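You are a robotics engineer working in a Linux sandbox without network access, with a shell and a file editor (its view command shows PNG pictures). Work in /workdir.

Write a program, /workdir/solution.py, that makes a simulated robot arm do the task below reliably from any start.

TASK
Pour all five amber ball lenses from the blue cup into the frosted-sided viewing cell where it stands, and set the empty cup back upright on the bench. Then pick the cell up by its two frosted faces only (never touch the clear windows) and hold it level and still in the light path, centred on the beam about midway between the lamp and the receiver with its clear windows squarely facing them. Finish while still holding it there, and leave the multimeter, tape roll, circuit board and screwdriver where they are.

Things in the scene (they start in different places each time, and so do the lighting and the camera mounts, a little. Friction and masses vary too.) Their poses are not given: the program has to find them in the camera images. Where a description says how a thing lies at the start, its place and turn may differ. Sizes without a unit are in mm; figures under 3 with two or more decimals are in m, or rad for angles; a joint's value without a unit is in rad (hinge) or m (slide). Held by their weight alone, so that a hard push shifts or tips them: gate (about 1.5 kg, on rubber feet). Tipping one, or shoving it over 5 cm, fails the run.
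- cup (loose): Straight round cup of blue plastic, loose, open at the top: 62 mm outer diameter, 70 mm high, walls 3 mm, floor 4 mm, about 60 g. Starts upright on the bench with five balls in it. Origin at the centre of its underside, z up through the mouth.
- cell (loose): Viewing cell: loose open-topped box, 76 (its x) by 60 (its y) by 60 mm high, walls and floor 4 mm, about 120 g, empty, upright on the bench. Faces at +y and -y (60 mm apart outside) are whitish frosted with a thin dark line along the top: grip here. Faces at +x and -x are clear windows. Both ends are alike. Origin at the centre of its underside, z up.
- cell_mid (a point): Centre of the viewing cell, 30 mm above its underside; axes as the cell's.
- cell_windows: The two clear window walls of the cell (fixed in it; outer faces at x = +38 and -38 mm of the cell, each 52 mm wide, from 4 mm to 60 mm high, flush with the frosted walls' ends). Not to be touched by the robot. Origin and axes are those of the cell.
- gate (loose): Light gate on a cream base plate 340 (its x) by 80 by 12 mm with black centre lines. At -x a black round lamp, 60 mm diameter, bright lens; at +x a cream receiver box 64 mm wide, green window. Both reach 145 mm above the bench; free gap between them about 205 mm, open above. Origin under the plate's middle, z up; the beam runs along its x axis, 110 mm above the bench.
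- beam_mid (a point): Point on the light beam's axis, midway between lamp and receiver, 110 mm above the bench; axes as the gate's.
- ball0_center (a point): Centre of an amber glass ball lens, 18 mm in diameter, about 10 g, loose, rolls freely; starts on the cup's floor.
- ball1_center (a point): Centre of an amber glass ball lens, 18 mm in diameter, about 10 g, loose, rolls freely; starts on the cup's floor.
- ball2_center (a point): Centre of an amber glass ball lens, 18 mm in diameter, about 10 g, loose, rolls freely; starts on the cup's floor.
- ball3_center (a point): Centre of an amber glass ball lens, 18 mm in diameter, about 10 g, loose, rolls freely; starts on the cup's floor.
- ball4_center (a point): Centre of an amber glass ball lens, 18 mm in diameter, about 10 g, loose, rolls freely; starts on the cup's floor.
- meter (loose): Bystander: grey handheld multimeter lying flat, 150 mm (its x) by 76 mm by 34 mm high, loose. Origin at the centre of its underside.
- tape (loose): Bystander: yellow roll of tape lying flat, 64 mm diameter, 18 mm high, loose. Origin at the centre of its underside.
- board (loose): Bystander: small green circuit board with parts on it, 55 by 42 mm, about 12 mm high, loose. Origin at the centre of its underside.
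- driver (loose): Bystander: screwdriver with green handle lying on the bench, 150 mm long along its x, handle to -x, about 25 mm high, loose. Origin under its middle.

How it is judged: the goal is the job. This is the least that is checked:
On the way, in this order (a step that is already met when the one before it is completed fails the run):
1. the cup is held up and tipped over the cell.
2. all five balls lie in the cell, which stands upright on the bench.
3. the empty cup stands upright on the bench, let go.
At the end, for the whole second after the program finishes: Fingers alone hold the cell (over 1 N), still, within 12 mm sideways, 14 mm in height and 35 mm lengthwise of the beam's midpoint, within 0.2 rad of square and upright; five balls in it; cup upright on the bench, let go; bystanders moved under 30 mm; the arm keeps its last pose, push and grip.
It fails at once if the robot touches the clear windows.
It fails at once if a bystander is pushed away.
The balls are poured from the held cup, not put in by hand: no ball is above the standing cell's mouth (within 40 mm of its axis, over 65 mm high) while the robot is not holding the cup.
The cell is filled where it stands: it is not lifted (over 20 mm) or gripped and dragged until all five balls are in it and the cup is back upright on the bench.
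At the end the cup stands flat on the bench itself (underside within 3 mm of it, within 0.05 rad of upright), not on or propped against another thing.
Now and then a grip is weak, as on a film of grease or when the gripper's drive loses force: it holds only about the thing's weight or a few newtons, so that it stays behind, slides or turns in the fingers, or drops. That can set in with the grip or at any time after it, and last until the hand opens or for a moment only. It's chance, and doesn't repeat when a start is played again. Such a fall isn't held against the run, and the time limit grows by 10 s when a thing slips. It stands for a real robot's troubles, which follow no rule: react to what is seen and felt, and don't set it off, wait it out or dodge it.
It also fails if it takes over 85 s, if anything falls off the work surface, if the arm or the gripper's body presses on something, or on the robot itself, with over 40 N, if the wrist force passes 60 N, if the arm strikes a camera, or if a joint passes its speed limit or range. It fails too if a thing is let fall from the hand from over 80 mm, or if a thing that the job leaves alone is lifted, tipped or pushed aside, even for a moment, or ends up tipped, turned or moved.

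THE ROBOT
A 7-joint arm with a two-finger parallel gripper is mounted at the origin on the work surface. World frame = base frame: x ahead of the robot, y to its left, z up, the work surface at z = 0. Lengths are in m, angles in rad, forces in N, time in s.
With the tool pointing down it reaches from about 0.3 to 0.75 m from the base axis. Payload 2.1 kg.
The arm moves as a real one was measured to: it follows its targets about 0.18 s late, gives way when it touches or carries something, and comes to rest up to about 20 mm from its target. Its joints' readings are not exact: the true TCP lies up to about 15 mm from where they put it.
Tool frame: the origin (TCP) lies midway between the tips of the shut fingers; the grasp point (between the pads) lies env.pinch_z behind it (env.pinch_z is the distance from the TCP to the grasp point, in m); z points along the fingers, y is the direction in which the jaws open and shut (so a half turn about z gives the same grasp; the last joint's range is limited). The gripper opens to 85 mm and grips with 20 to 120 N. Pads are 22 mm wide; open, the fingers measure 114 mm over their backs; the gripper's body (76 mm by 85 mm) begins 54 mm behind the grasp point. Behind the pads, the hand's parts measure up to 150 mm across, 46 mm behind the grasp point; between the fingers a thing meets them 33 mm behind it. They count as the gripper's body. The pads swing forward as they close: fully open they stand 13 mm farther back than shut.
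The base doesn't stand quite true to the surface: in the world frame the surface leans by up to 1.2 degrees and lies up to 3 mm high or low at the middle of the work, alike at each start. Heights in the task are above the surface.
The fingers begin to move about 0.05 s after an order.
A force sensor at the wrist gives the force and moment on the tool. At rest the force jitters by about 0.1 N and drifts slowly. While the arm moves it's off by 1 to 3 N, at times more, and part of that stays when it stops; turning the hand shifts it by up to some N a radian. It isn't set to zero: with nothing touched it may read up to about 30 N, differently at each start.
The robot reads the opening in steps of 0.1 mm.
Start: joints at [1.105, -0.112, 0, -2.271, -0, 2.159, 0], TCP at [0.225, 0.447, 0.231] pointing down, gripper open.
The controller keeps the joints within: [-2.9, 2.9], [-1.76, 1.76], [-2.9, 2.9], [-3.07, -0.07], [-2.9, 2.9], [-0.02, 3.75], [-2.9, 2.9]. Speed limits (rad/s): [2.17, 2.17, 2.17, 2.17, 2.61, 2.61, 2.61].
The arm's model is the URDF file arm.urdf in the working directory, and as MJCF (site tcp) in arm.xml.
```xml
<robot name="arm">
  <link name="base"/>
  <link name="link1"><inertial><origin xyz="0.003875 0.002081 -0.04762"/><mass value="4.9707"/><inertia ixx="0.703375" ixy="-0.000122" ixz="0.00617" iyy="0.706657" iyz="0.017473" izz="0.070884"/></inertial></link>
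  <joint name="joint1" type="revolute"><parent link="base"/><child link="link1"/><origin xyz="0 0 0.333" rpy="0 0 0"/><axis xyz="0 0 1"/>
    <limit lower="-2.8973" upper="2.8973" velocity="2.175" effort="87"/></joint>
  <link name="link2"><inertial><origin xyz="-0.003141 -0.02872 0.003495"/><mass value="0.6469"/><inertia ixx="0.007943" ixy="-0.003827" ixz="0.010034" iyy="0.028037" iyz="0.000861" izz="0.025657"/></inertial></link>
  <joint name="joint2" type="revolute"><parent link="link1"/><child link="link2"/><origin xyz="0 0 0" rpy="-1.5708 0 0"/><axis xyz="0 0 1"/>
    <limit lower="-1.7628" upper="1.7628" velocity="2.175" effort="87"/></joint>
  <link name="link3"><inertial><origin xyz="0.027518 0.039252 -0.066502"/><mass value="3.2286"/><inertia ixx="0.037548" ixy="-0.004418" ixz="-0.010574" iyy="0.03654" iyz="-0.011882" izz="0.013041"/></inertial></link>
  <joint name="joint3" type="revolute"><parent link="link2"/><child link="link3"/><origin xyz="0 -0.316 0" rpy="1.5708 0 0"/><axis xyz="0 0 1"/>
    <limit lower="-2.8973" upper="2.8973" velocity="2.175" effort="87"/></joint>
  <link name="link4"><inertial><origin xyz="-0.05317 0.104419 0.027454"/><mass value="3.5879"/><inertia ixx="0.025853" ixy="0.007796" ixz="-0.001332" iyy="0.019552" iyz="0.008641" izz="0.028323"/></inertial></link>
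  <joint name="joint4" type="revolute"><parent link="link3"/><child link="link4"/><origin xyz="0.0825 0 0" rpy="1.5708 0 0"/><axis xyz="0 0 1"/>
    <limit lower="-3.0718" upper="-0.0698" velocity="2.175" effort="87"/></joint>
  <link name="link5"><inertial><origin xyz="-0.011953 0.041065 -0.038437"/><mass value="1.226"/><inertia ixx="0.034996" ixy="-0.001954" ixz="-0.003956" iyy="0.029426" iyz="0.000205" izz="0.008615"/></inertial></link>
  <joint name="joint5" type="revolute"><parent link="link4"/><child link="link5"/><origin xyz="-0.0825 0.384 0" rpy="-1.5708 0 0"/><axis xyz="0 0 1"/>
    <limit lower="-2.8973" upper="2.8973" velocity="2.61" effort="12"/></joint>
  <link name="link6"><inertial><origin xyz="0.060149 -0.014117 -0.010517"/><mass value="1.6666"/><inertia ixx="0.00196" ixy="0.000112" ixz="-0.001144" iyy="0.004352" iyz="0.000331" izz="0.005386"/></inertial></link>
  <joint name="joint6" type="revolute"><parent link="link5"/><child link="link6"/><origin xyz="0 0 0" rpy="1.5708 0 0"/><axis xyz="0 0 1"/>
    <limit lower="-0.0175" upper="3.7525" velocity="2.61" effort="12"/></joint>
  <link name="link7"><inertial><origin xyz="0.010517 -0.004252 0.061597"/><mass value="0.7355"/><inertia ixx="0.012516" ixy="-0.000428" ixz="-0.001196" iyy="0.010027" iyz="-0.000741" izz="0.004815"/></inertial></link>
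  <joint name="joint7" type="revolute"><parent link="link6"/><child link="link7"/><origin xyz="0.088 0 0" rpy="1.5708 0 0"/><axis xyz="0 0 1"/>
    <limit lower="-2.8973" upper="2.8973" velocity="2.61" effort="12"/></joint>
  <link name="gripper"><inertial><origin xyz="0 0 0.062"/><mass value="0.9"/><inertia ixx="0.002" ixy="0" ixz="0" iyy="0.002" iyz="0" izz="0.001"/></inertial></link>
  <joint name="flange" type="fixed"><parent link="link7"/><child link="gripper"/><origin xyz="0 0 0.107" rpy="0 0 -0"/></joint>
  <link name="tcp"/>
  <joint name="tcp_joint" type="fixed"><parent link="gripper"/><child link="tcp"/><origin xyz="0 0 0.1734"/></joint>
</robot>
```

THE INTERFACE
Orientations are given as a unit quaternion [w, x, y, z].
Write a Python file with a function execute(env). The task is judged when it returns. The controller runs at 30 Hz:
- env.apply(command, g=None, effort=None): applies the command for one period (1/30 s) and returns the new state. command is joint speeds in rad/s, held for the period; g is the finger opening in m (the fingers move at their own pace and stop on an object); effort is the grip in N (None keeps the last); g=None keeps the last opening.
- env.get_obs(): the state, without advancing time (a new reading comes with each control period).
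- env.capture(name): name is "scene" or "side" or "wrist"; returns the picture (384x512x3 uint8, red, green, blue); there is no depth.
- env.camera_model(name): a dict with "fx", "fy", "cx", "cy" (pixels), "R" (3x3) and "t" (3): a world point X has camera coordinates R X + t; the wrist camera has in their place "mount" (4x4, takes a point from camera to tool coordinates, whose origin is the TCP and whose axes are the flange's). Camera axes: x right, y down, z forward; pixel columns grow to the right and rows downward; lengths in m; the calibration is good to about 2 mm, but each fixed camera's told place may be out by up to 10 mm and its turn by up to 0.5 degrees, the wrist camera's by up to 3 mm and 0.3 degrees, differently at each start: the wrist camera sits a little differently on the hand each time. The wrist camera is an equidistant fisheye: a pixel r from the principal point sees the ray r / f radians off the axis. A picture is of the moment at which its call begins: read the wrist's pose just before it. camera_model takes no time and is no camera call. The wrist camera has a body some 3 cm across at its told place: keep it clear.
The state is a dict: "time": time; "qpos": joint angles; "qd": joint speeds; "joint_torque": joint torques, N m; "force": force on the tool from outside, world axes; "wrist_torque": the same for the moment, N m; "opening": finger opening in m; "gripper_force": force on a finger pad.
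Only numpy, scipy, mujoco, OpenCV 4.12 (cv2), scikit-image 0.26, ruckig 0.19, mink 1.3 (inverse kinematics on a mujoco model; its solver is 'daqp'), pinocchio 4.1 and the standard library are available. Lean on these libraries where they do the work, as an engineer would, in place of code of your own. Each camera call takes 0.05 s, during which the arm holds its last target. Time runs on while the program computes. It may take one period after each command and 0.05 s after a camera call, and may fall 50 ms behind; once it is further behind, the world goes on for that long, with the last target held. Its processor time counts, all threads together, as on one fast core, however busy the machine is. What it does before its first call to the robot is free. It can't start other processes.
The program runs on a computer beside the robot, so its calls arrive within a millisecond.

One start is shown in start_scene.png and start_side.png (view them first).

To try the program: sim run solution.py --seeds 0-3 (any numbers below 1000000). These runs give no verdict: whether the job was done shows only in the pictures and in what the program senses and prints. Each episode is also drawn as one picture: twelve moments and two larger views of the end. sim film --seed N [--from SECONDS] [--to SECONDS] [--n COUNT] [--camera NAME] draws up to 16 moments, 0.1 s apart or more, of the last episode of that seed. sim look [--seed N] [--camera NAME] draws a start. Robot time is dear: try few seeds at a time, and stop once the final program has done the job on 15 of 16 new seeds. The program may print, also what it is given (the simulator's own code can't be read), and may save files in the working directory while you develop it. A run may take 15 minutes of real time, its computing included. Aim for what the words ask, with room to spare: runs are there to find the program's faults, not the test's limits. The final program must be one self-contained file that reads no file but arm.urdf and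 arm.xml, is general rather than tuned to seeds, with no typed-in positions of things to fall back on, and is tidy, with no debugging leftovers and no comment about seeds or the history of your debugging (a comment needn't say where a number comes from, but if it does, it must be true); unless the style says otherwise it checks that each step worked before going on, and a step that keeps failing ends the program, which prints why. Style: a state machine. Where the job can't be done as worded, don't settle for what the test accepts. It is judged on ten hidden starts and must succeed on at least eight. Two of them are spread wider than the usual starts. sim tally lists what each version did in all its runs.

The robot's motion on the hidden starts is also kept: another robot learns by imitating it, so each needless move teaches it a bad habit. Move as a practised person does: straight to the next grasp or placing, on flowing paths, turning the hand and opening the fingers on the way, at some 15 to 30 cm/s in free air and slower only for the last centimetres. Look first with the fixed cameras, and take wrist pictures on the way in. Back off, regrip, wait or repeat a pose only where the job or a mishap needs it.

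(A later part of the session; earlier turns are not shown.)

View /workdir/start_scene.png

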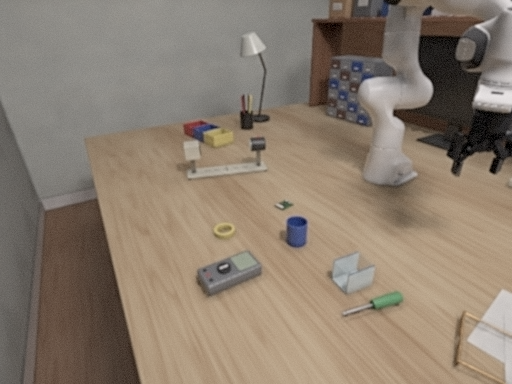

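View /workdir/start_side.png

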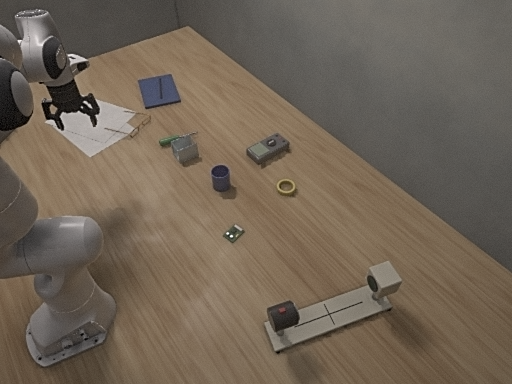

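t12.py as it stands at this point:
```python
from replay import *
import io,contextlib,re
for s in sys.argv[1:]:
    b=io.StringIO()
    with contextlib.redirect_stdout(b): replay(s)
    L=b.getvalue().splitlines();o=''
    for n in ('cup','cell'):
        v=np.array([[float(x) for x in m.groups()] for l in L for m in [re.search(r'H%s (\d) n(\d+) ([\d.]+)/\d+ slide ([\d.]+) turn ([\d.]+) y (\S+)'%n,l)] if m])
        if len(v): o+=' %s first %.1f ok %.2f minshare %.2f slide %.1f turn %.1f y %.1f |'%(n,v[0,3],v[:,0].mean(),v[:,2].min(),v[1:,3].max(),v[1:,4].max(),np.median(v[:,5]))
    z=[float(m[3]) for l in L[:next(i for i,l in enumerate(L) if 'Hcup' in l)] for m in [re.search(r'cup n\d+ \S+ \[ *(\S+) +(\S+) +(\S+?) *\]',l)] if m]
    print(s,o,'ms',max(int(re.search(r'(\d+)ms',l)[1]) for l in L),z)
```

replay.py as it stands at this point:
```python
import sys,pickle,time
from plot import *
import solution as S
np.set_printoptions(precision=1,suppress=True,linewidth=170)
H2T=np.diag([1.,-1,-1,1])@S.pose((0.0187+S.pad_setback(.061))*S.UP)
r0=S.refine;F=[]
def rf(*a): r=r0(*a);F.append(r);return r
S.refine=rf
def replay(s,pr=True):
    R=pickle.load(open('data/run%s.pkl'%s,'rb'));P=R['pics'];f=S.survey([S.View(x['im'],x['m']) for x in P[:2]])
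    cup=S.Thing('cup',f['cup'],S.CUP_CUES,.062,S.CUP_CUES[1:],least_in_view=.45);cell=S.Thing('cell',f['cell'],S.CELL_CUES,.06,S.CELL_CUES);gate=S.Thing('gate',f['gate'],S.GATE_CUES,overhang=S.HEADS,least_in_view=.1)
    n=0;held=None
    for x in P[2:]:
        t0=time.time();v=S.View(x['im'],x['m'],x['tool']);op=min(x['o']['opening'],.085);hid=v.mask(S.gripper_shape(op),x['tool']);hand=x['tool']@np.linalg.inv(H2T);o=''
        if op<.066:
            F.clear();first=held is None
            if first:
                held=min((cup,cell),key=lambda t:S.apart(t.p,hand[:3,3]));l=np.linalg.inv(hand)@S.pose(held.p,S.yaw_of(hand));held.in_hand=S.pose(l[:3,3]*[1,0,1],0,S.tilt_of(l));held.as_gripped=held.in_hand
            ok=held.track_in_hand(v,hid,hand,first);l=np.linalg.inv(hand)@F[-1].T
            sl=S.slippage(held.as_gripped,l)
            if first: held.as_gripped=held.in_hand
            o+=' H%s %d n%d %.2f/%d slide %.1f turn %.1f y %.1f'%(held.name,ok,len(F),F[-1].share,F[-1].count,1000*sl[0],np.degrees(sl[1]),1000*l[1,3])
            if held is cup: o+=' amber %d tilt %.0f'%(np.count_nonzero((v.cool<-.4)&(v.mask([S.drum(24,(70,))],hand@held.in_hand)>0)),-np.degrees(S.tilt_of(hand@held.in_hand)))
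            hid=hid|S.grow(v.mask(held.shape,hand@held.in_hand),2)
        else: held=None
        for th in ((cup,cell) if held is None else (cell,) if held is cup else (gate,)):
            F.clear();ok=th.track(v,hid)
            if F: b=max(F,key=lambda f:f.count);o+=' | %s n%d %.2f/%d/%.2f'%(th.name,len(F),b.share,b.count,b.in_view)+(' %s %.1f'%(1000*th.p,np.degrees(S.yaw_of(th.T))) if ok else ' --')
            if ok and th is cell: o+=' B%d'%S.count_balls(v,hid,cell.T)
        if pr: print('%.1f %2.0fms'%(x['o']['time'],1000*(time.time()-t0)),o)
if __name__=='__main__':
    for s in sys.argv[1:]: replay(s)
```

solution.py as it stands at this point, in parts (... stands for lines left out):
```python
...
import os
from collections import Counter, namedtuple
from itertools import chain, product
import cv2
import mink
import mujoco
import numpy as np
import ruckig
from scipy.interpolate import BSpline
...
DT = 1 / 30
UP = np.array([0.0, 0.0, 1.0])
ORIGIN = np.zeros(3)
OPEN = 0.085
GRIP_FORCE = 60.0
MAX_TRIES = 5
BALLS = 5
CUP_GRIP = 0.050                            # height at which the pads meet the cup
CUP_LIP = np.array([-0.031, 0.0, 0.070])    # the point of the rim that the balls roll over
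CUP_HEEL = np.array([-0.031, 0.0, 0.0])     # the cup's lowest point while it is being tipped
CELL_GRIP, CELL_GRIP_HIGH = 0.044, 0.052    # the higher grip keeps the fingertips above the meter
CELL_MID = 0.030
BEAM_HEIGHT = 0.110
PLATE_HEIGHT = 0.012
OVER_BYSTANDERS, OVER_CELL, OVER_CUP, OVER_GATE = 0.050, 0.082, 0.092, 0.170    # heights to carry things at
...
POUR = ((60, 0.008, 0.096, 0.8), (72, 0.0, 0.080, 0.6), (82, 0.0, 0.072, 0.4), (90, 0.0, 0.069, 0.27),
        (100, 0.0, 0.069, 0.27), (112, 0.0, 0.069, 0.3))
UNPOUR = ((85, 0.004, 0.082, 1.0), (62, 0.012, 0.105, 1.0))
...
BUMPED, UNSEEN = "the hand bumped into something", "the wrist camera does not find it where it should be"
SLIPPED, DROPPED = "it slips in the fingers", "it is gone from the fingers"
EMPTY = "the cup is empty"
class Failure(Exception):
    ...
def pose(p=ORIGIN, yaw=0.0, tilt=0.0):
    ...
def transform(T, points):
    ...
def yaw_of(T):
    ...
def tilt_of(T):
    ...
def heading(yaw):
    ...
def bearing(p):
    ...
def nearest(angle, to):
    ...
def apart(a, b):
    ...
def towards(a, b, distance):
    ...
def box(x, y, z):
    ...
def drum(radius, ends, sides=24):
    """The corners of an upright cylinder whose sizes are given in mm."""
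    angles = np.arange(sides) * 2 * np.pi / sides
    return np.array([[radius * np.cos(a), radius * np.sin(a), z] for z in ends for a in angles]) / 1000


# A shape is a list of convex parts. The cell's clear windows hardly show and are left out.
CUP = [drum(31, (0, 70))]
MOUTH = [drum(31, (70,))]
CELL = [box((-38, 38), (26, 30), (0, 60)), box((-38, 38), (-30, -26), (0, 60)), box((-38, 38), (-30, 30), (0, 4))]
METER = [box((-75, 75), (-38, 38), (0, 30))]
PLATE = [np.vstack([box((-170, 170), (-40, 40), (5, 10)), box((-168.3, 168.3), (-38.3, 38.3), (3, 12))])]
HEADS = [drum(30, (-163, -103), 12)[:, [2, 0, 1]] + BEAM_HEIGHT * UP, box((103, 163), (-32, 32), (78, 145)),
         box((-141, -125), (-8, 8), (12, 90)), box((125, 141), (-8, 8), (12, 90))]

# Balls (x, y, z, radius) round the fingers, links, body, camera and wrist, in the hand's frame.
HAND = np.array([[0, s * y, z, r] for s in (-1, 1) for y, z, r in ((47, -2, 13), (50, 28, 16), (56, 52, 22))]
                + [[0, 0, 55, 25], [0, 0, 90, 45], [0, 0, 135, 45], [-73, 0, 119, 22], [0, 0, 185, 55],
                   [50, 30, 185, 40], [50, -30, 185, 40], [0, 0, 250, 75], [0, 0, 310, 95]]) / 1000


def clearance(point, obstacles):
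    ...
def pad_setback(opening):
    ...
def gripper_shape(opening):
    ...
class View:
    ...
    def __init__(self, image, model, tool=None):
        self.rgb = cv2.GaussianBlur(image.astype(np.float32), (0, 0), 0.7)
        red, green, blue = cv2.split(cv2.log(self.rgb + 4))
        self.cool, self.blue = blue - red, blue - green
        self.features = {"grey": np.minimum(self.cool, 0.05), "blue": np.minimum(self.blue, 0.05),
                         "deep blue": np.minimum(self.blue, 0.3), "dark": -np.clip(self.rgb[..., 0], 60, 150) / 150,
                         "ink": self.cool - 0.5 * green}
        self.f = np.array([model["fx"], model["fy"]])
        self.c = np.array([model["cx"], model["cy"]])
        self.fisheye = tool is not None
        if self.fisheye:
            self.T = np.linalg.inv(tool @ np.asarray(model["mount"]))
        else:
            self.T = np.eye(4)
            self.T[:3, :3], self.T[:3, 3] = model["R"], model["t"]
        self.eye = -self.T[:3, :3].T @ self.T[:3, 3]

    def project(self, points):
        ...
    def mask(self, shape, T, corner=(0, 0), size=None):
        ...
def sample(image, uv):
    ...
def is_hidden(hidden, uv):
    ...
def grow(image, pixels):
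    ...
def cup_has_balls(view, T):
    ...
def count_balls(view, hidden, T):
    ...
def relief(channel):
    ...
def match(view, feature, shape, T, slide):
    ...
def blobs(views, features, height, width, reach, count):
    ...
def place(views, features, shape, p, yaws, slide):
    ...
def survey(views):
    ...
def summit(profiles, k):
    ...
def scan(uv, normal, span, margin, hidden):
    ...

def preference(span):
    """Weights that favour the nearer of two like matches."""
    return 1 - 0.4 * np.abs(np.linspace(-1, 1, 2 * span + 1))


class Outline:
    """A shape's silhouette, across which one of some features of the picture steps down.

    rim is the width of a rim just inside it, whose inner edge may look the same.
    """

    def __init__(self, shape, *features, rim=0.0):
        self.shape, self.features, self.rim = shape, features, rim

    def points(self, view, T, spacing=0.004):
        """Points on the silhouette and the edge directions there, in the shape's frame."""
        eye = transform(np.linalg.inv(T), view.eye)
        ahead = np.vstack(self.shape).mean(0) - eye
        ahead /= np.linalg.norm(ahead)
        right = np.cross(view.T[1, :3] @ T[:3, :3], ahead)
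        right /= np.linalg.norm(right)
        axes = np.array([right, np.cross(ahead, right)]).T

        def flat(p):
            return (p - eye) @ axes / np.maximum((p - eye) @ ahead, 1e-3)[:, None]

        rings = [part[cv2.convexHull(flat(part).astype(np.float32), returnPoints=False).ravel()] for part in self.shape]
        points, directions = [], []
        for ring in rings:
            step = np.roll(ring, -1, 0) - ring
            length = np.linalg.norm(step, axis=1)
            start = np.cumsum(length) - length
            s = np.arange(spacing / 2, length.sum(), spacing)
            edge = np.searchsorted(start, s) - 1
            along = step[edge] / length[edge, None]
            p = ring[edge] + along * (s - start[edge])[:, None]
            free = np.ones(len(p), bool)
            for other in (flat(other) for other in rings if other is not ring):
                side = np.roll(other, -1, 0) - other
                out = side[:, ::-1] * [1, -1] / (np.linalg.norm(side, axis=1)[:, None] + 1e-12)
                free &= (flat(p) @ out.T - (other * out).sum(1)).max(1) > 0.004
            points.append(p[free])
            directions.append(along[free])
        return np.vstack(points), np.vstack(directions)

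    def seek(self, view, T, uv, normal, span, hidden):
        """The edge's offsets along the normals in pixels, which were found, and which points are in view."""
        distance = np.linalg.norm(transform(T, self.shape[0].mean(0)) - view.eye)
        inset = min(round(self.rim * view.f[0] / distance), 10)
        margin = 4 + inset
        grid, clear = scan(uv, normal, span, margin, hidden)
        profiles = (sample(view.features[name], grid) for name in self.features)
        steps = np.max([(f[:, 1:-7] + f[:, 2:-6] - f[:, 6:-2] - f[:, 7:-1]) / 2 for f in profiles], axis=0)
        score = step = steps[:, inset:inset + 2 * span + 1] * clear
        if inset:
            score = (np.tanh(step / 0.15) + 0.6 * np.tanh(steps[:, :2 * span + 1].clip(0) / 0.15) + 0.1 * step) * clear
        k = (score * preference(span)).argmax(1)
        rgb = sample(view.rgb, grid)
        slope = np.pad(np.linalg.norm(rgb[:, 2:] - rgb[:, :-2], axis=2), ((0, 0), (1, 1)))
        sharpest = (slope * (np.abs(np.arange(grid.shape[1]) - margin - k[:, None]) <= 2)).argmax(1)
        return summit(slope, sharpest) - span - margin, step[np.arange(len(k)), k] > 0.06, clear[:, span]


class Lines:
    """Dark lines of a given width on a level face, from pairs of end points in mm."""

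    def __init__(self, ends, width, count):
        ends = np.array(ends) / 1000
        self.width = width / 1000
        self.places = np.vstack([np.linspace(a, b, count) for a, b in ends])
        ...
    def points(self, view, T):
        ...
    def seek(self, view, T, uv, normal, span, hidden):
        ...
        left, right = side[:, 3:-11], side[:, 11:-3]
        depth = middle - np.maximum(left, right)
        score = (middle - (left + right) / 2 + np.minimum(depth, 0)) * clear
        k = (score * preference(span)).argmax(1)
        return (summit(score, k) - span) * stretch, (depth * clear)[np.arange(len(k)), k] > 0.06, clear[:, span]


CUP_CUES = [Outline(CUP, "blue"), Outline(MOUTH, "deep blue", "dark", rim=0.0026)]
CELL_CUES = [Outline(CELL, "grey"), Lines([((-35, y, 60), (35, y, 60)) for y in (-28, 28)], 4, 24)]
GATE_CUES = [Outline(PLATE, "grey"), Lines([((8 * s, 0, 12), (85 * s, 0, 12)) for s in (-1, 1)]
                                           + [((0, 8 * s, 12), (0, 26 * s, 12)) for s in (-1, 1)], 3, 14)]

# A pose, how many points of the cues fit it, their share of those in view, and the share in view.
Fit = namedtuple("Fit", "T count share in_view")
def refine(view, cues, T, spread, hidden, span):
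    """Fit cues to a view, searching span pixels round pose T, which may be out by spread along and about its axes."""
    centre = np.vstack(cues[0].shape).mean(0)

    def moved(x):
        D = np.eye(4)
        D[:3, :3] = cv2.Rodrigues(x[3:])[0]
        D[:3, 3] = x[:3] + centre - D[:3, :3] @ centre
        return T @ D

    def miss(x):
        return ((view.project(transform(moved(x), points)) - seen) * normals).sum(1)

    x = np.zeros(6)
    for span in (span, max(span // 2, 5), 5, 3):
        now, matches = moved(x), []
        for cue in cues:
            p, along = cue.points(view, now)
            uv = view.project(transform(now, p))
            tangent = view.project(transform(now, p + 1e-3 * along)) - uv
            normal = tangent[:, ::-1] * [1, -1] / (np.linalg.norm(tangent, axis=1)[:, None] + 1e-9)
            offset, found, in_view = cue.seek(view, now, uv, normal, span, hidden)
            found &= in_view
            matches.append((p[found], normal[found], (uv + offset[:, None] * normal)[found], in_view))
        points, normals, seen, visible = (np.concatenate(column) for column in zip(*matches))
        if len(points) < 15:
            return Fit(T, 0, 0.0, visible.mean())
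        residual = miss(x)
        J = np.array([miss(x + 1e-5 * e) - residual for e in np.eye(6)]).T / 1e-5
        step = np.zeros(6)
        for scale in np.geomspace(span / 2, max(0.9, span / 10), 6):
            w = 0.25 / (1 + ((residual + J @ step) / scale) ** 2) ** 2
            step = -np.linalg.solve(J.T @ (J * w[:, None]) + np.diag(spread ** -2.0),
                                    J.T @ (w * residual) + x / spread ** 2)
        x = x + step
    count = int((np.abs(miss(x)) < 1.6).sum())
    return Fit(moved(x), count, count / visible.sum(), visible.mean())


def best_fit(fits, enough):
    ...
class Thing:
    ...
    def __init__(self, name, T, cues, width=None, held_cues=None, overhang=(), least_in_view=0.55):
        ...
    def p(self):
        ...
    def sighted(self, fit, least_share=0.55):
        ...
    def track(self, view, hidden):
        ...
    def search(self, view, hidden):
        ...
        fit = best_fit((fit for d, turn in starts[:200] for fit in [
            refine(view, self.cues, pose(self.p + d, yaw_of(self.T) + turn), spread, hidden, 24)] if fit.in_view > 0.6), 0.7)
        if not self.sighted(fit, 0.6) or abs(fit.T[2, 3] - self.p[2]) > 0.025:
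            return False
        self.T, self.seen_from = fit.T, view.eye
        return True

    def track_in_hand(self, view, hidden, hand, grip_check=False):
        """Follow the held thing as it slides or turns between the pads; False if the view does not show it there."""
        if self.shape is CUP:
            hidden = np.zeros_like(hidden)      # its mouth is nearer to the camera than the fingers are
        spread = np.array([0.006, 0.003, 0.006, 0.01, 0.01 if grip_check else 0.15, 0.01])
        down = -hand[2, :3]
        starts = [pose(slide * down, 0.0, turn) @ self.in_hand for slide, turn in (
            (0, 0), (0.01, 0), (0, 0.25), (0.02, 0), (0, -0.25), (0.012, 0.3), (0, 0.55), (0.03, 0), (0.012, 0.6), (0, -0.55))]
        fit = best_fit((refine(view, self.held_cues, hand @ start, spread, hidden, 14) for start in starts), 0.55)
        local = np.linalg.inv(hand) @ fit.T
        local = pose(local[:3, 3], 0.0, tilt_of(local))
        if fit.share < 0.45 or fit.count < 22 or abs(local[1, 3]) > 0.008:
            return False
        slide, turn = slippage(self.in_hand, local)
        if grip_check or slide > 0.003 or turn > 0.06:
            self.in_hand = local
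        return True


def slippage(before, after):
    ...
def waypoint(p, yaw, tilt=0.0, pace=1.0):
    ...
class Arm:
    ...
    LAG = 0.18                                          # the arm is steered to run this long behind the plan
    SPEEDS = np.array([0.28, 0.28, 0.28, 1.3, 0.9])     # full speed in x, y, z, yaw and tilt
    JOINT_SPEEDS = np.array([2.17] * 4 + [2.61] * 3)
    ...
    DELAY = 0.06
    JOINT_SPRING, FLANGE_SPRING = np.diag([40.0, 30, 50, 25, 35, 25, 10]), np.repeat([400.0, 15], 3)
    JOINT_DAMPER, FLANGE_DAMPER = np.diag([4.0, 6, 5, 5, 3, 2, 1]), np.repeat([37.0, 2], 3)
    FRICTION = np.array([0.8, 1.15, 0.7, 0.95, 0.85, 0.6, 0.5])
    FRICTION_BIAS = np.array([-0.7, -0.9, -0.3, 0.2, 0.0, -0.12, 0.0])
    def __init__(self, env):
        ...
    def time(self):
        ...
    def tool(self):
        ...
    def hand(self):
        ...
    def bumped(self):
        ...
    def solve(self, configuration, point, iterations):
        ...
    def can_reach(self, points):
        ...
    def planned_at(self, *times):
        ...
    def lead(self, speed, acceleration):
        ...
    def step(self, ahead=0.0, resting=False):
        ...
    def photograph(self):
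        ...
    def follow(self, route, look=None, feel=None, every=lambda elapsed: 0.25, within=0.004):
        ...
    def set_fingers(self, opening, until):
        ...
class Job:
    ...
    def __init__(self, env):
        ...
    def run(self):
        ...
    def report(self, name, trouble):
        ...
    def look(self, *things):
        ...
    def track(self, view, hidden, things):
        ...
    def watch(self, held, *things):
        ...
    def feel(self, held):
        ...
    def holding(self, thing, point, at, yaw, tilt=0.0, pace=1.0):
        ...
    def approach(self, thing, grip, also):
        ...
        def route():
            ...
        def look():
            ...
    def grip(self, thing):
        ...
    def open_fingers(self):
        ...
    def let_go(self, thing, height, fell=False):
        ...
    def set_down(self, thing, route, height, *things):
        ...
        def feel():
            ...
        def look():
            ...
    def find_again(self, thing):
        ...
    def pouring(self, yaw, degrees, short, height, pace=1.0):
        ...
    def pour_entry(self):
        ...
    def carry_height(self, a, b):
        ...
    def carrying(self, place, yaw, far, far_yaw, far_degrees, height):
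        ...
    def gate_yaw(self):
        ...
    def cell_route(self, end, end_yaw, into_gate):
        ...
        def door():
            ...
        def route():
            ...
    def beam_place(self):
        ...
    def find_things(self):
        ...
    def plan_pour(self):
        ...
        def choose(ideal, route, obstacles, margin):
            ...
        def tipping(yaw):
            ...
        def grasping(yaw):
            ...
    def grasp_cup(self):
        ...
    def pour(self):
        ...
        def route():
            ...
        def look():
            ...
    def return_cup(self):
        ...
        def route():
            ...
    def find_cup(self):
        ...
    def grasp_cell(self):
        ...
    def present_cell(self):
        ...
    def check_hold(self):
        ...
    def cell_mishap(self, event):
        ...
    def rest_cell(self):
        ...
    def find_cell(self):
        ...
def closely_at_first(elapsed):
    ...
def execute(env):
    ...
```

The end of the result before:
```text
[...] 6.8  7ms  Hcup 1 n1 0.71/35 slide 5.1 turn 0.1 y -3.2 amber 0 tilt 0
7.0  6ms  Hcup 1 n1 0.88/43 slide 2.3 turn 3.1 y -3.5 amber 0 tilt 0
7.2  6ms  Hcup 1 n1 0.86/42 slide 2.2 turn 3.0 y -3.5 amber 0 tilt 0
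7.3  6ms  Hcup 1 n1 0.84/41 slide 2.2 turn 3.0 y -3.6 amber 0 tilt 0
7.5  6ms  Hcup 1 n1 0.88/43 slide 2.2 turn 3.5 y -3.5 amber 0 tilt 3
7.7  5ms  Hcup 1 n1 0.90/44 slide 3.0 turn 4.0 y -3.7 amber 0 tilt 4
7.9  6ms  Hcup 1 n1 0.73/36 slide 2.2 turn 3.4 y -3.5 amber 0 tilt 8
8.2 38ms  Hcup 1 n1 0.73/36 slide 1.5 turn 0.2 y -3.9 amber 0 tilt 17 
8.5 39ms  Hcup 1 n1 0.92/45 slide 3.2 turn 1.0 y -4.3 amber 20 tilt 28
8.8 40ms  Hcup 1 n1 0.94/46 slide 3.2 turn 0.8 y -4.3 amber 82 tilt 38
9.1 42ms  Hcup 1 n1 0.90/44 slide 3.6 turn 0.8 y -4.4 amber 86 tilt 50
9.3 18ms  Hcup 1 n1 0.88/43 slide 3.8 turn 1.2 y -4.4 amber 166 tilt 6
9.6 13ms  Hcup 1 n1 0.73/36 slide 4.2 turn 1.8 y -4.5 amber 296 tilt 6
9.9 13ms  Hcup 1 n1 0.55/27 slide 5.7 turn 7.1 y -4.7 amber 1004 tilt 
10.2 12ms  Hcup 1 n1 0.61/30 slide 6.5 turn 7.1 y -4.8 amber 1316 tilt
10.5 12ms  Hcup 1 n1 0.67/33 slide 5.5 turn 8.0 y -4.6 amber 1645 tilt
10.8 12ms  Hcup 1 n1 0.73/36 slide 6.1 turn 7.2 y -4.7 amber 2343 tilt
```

```bash
cd /workdir; cat > t13.py <<'E'
from replay import *
O=[];t0=S.Thing.track_in_hand
def tih(s,v,hid,hand,g=False):
    F.clear();r=t0(s,v,hid,hand,g);f=max(F,key=lambda f:f.count);sl=S.slippage(s.as_gripped,np.linalg.inv(hand)@f.T)
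    if not g:
        c=np.s_[150:350,170:380];im=cv2.resize(v.rgb[c][...,::-1].astype('u1'),None,fx=2,fy=2,interpolation=cv2.INTER_CUBIC)
        for u in v.project(S.transform(f.T,s.held_cues[0].points(v,f.T)[0])): cv2.circle(im,tuple(np.round((u-[170,150])*2+.5).astype(int)),1,(0,255,0),-1)
        cv2.putText(im,'%s %.1f %.1f %.2f'%(cur,1000*sl[0],np.degrees(sl[1]),f.share),(3,18),0,.6,(0,255,255),2);O.append((cur,s.name,sl[0]/.006+sl[1]/.14,im))
    return r
S.Thing.track_in_hand=tih;o=[]
for cur,n,k in (('14','cup',3),('11','cup',2),('7','cup',2),('1','cup',1),('15','cup',3),('8','cup',1),('2','cell',2),('9','cell',1)):
    O.clear();replay(cur,False);o+=[x[3] for x in sorted([x for x in O if x[1]==n],key=lambda x:-x[2])[:2*k:2]]
sheet(o,'m.png',5)
E
python t13.py
```

View /workdir/m.png

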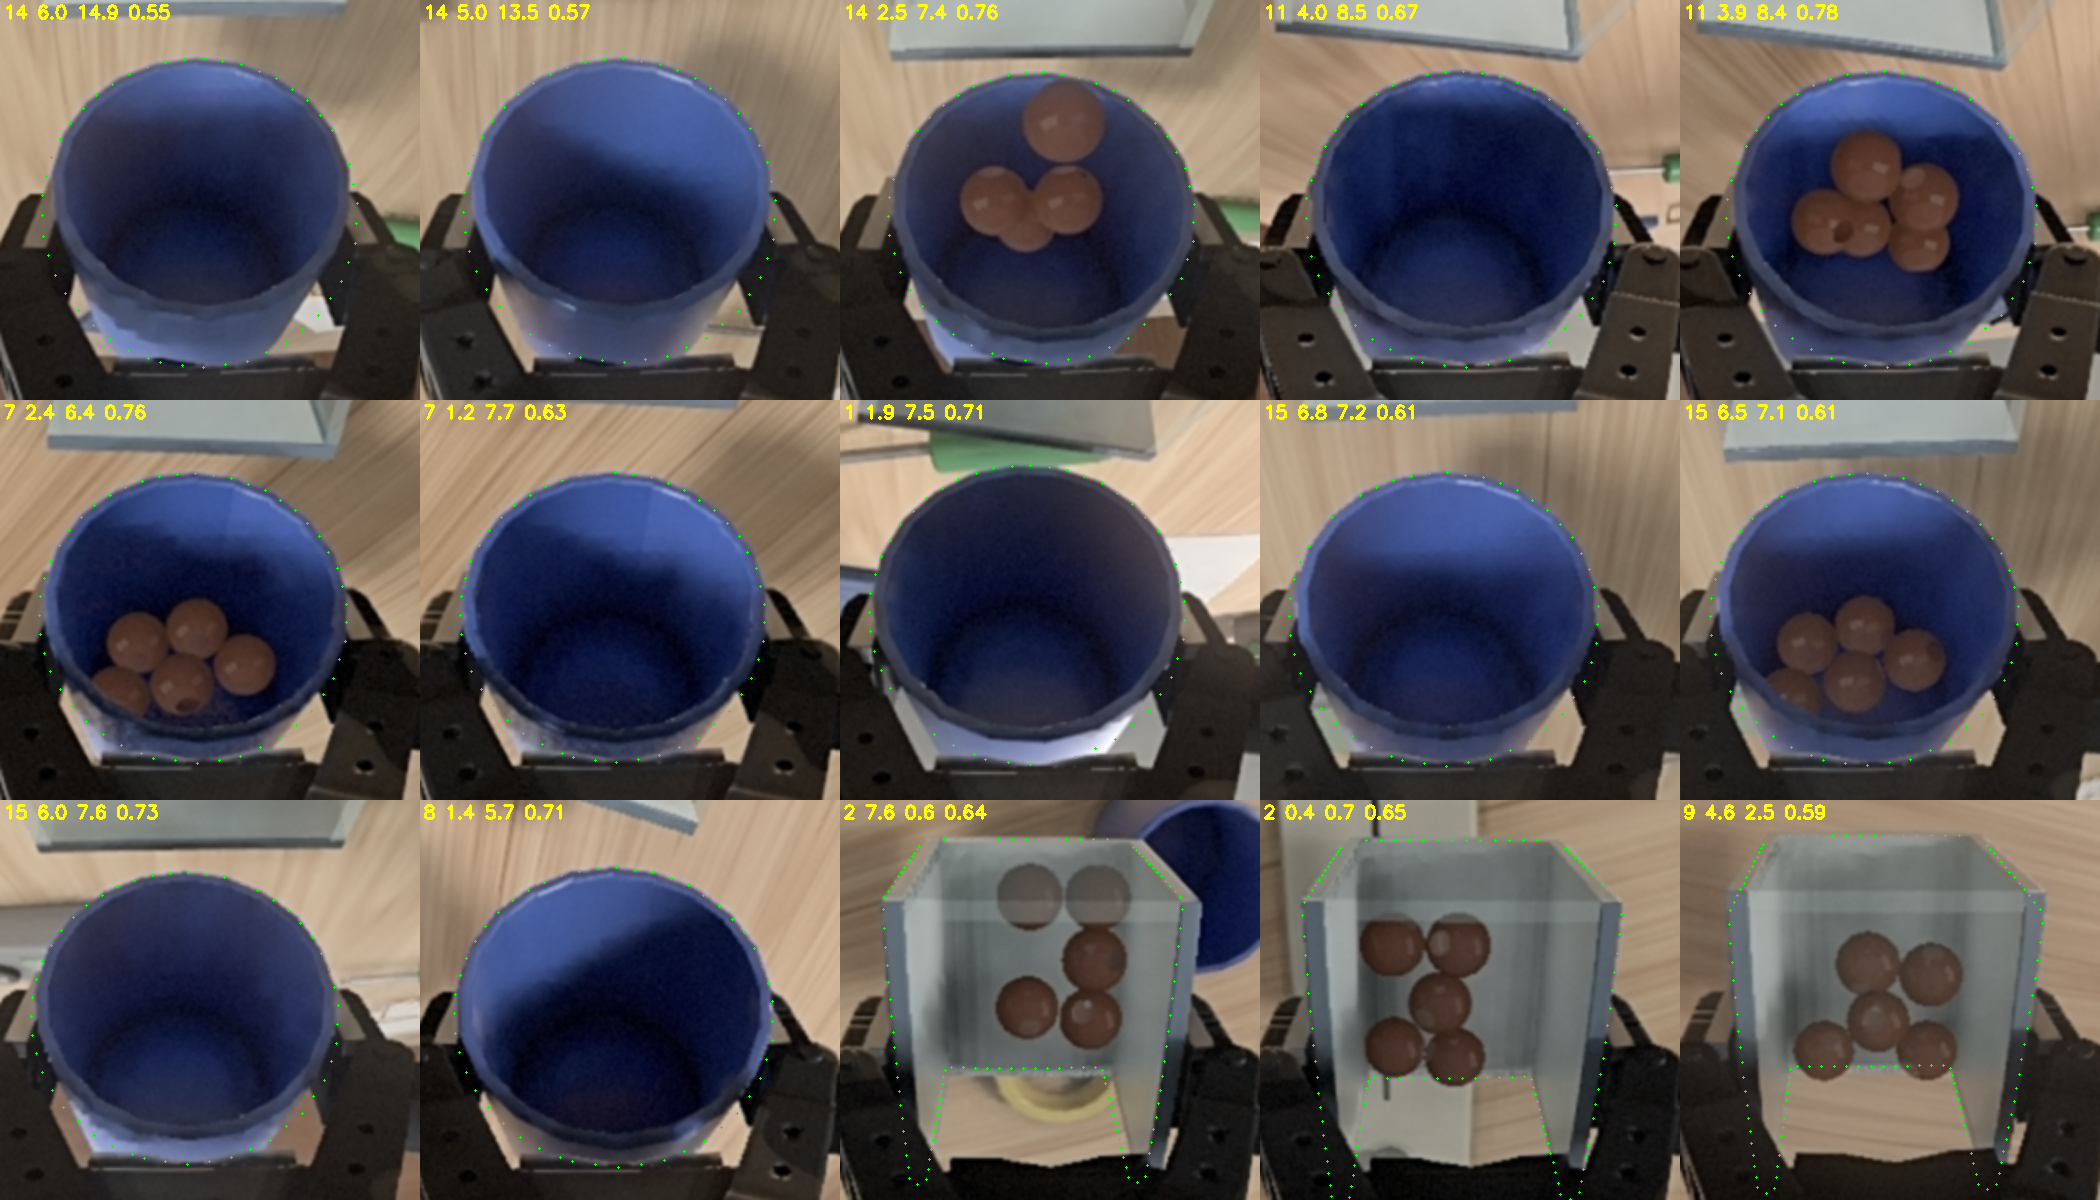

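```bash
cd /workdir; python - <<'E'
s=open('solution.py').read()
def rep(a,b):
    global s
    assert s.count(a)==1,a
    s=s.replace(a,b)
rep('''                         "deep blue": np.minimum(self.blue, 0.3), "dark": -np.clip(self.rgb[..., 0], 60, 150) / 150,
                         "ink": self.cool - 0.5 * green}''','''                         "rim": np.minimum(self.blue, 0.3) - np.clip(self.rgb[..., 0], 60, 150) / 150,
                         "hollow": -0.5 * red, "ink": self.cool - 0.5 * green}''')
a=s.index('''    """A shape's silhouette, across which one''');b=s.index("    def points(self, view, T, spacing")
s=s[:a]+'''    """A shape's silhouette, across which a feature of the picture steps down."""

    def __init__(self, shape, feature):
        self.shape, self.feature = shape, feature

'''+s[b:]
a=s.index("        distance = np.linalg.norm(transform(T, self.shape[0]");b=s.index("class Lines")
s=s[:a]+'''        grid, clear = scan(uv, normal, span, 4, hidden)
        f, rgb = sample(view.features[self.feature], grid), sample(view.rgb, grid)
        step = (f[:, 1:-7] + f[:, 2:-6] - f[:, 6:-2] - f[:, 7:-1]) / 2 * clear
        k = (step * preference(span)).argmax(1)
        slope = np.pad(np.linalg.norm(rgb[:, 2:] - rgb[:, :-2], axis=2), ((0, 0), (1, 1)))
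        sharpest = (slope * (np.abs(np.arange(f.shape[1]) - 4 - k[:, None]) <= 2)).argmax(1)
        return summit(slope, sharpest) - span - 4, step[np.arange(len(k)), k] > 0.06, clear[:, span]


'''+s[b:]
rep('Outline(MOUTH, "deep blue", "dark", rim=0.0026)','Outline(MOUTH, "rim"), Outline(BORE, "hollow")')
rep("MOUTH = [drum(31, (70,))]","MOUTH, BORE = [drum(31, (70,))], [drum(28, (70,))]")
rep("for span in (span, max(span // 2, 5), 5, 3):","for span in sorted({span, min(span, max(span // 2, 5)), min(span, 5)}, reverse=True) + [2]:")
a=s.index("        if self.shape is CUP:\n            hidden = np.zeros_like");b=s.index("        local = np.linalg.inv(hand) @ fit.T")
s=s[:a]+'''        if self.shape is CUP:       # its mouth is nearer to the camera than the fingers are
            hidden = view.mask(PALM, hand)
        spread = np.array([0.006, 0.003, 0.006, 0.01, 0.01 if just_gripped else 0.15, 0.01])

        def fit_from(start, span):
            return refine(view, self.held_cues, hand @ start, spread, hidden, span)

        fit = fit_from(self.in_hand, 3)
        if just_gripped:
            fit = max([fit] + [fit_from(pose((0, y, z)) @ self.in_hand, 5) for y in (-0.003, 0, 0.003) for z in (-0.004, 0.004)],
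                      key=lambda fit: fit.count)
        elif fit.share < 0.7:
            down = -hand[2, :3]
            moves = ((0.004, 0), (0, 0.15), (0, -0.15), (0.012, 0))
            if fit.share < 0.4:
                moves += ((0.022, 0), (0, 0.35), (0.012, 0.3), (0.034, 0), (0, 0.6), (0.012, 0.6), (0, -0.4))
            other = best_fit((fit_from(pose(slide * down, 0.0, turn) @ self.in_hand, 10) for slide, turn in moves), 0.7)
            if other.count > 1.2 * fit.count + 2:
                fit = other
'''+s[b:]
s=s.replace("grip_check","just_gripped")
rep("if fit.share < 0.45 or fit.count < 22","if fit.share < 0.4 or fit.count < 22")
rep("# Balls (x, y, z, radius)","PALM = [box((-17, 17), (-30, 30), (62, 100))]       # in the hand's frame\n\n# Balls (x, y, z, radius)")
open('solution.py','w').write(s)
r=open('replay.py').read()
r=r.replace("ok=held.track_in_hand(v,hid,hand,first);l=np.linalg.inv(hand)@F[-1].T","ok=held.track_in_hand(v,hid,hand,first);l=held.in_hand;F.append(max(F,key=lambda f:f.count))").replace("v.cool<-.4","v.cool<-.15")
open('replay.py','w').write(r)
E
python t12.py 0 1 2 3 4 5 6 7 8 9 11 14 15; sed -i 's/f=max(F,key=lambda f:f.count);sl/f=max(F,key=lambda f:f.count)._replace(T=hand@s.in_hand);sl/; s/^        for u in v.project/        im[cv2.resize(cv2.Canny(v.mask(S.PALM,hand)*255,1,1)[c],None,fx=2,fy=2)>200]=(0,0,255)\n        for u in v.project/' t13.py; python t13.py
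```

View /workdir/m.png

```text
0  cup first 1.1 ok 1.00 minshare 0.82 slide 0.0 turn 0.0 y -0.5 | cell first 1.3 ok 1.00 minshare 0.65 slide 0.0 turn 0.0 y -1.0 | ms 26 [5.9, 3.3, 5.2, 3.9, 3.8]
1  cup first 4.4 ok 1.00 minshare 0.71 slide 0.0 turn 0.0 y -3.7 | cell first 3.9 ok 1.00 minshare 0.57 slide 0.0 turn 0.0 y -3.7 | ms 26 [2.0, 4.0, 2.2, 2.7]
2  cup first 1.6 ok 1.00 minshare 0.76 slide 0.0 turn 0.0 y -1.3 | cell first 2.7 ok 1.00 minshare 0.65 slide 0.0 turn 0.0 y -1.5 | ms 25 [0.8, -1.5, -0.6, 1.1]
3  cup first 1.8 ok 1.00 minshare 0.86 slide 0.0 turn 0.0 y -1.5 | cell first 2.4 ok 1.00 minshare 0.67 slide 0.0 turn 0.0 y -2.2 | ms 51 [2.5, 1.4, 2.0, 2.1, 2.9]
4  cup first 2.0 ok 1.00 minshare 0.71 slide 0.0 turn 0.0 y -1.6 | cell first 1.9 ok 1.00 minshare 0.75 slide 0.0 turn 0.0 y -1.8 | ms 34 [-2.6, -2.8, 0.2, 1.9]
5  cup first 1.9 ok 1.00 minshare 0.80 slide 0.0 turn 0.0 y -0.9 | cell first 1.5 ok 1.00 minshare 0.68 slide 0.0 turn 0.0 y -1.1 | ms 43 [5.4, 1.2, -3.6, 6.2, 7.1, 7.2]
6  cup first 1.3 ok 1.00 minshare 0.80 slide 0.0 turn 0.0 y -0.6 | cell first 1.2 ok 1.00 minshare 0.71 slide 0.0 turn 0.0 y -1.2 | ms 27 [1.3, 1.4, 2.4, 2.5, 3.1]
7  cup first 3.1 ok 1.00 minshare 0.75 slide 0.0 turn 0.0 y -2.7 | cell first 2.7 ok 1.00 minshare 0.73 slide 0.0 turn 0.0 y -2.7 | ms 50 [0.3, 2.7, 0.0, 0.4, 1.7]
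8  cup first 3.0 ok 1.00 minshare 0.63 slide 0.0 turn 0.0 y -1.6 | cell first 3.5 ok 1.00 minshare 0.74 slide 0.0 turn 0.0 y -3.0 | ms 50 [-0.6, -1.4, -2.0, 2.5, 3.2]
9  cup first 0.9 ok 1.00 minshare 0.72 slide 0.0 turn 0.0 y -0.3 | cell first 2.2 ok 1.00 minshare 0.71 slide 0.0 turn 0.0 y -0.9 | ms 49 [2.0, -4.9, -0.1, 0.7, 1.2]
11  cup first 1.4 ok 1.00 minshare 0.73 slide 0.0 turn 0.0 y -0.6 | cell first 2.0 ok 1.00 minshare 0.71 slide 35.2 turn 1.6 y -1.0 | ms 36 [-4.9, -6.7, -11.7, -7.6, -1.1, 0.4]
14  cup first 2.0 ok 1.00 minshare 0.77 slide 3.4 turn 1.3 y -0.8 | cell first 1.3 ok 1.00 minshare 0.71 slide 0.0 turn 0.0 y -1.2 | ms 45 [-2.8, -2.9, 1.1, -0.5, 0.1]
15  cup first 5.4 ok 1.00 minshare 0.56 slide 4.6 turn 1.0 y -4.4 | cell first 6.4 ok 0.58 minshare 0.00 slide 3.5 turn 0.8 y -2.7 | ms 51 [2.8, -0.5, -2.8, 5.6, 6.0, 8.8]
```

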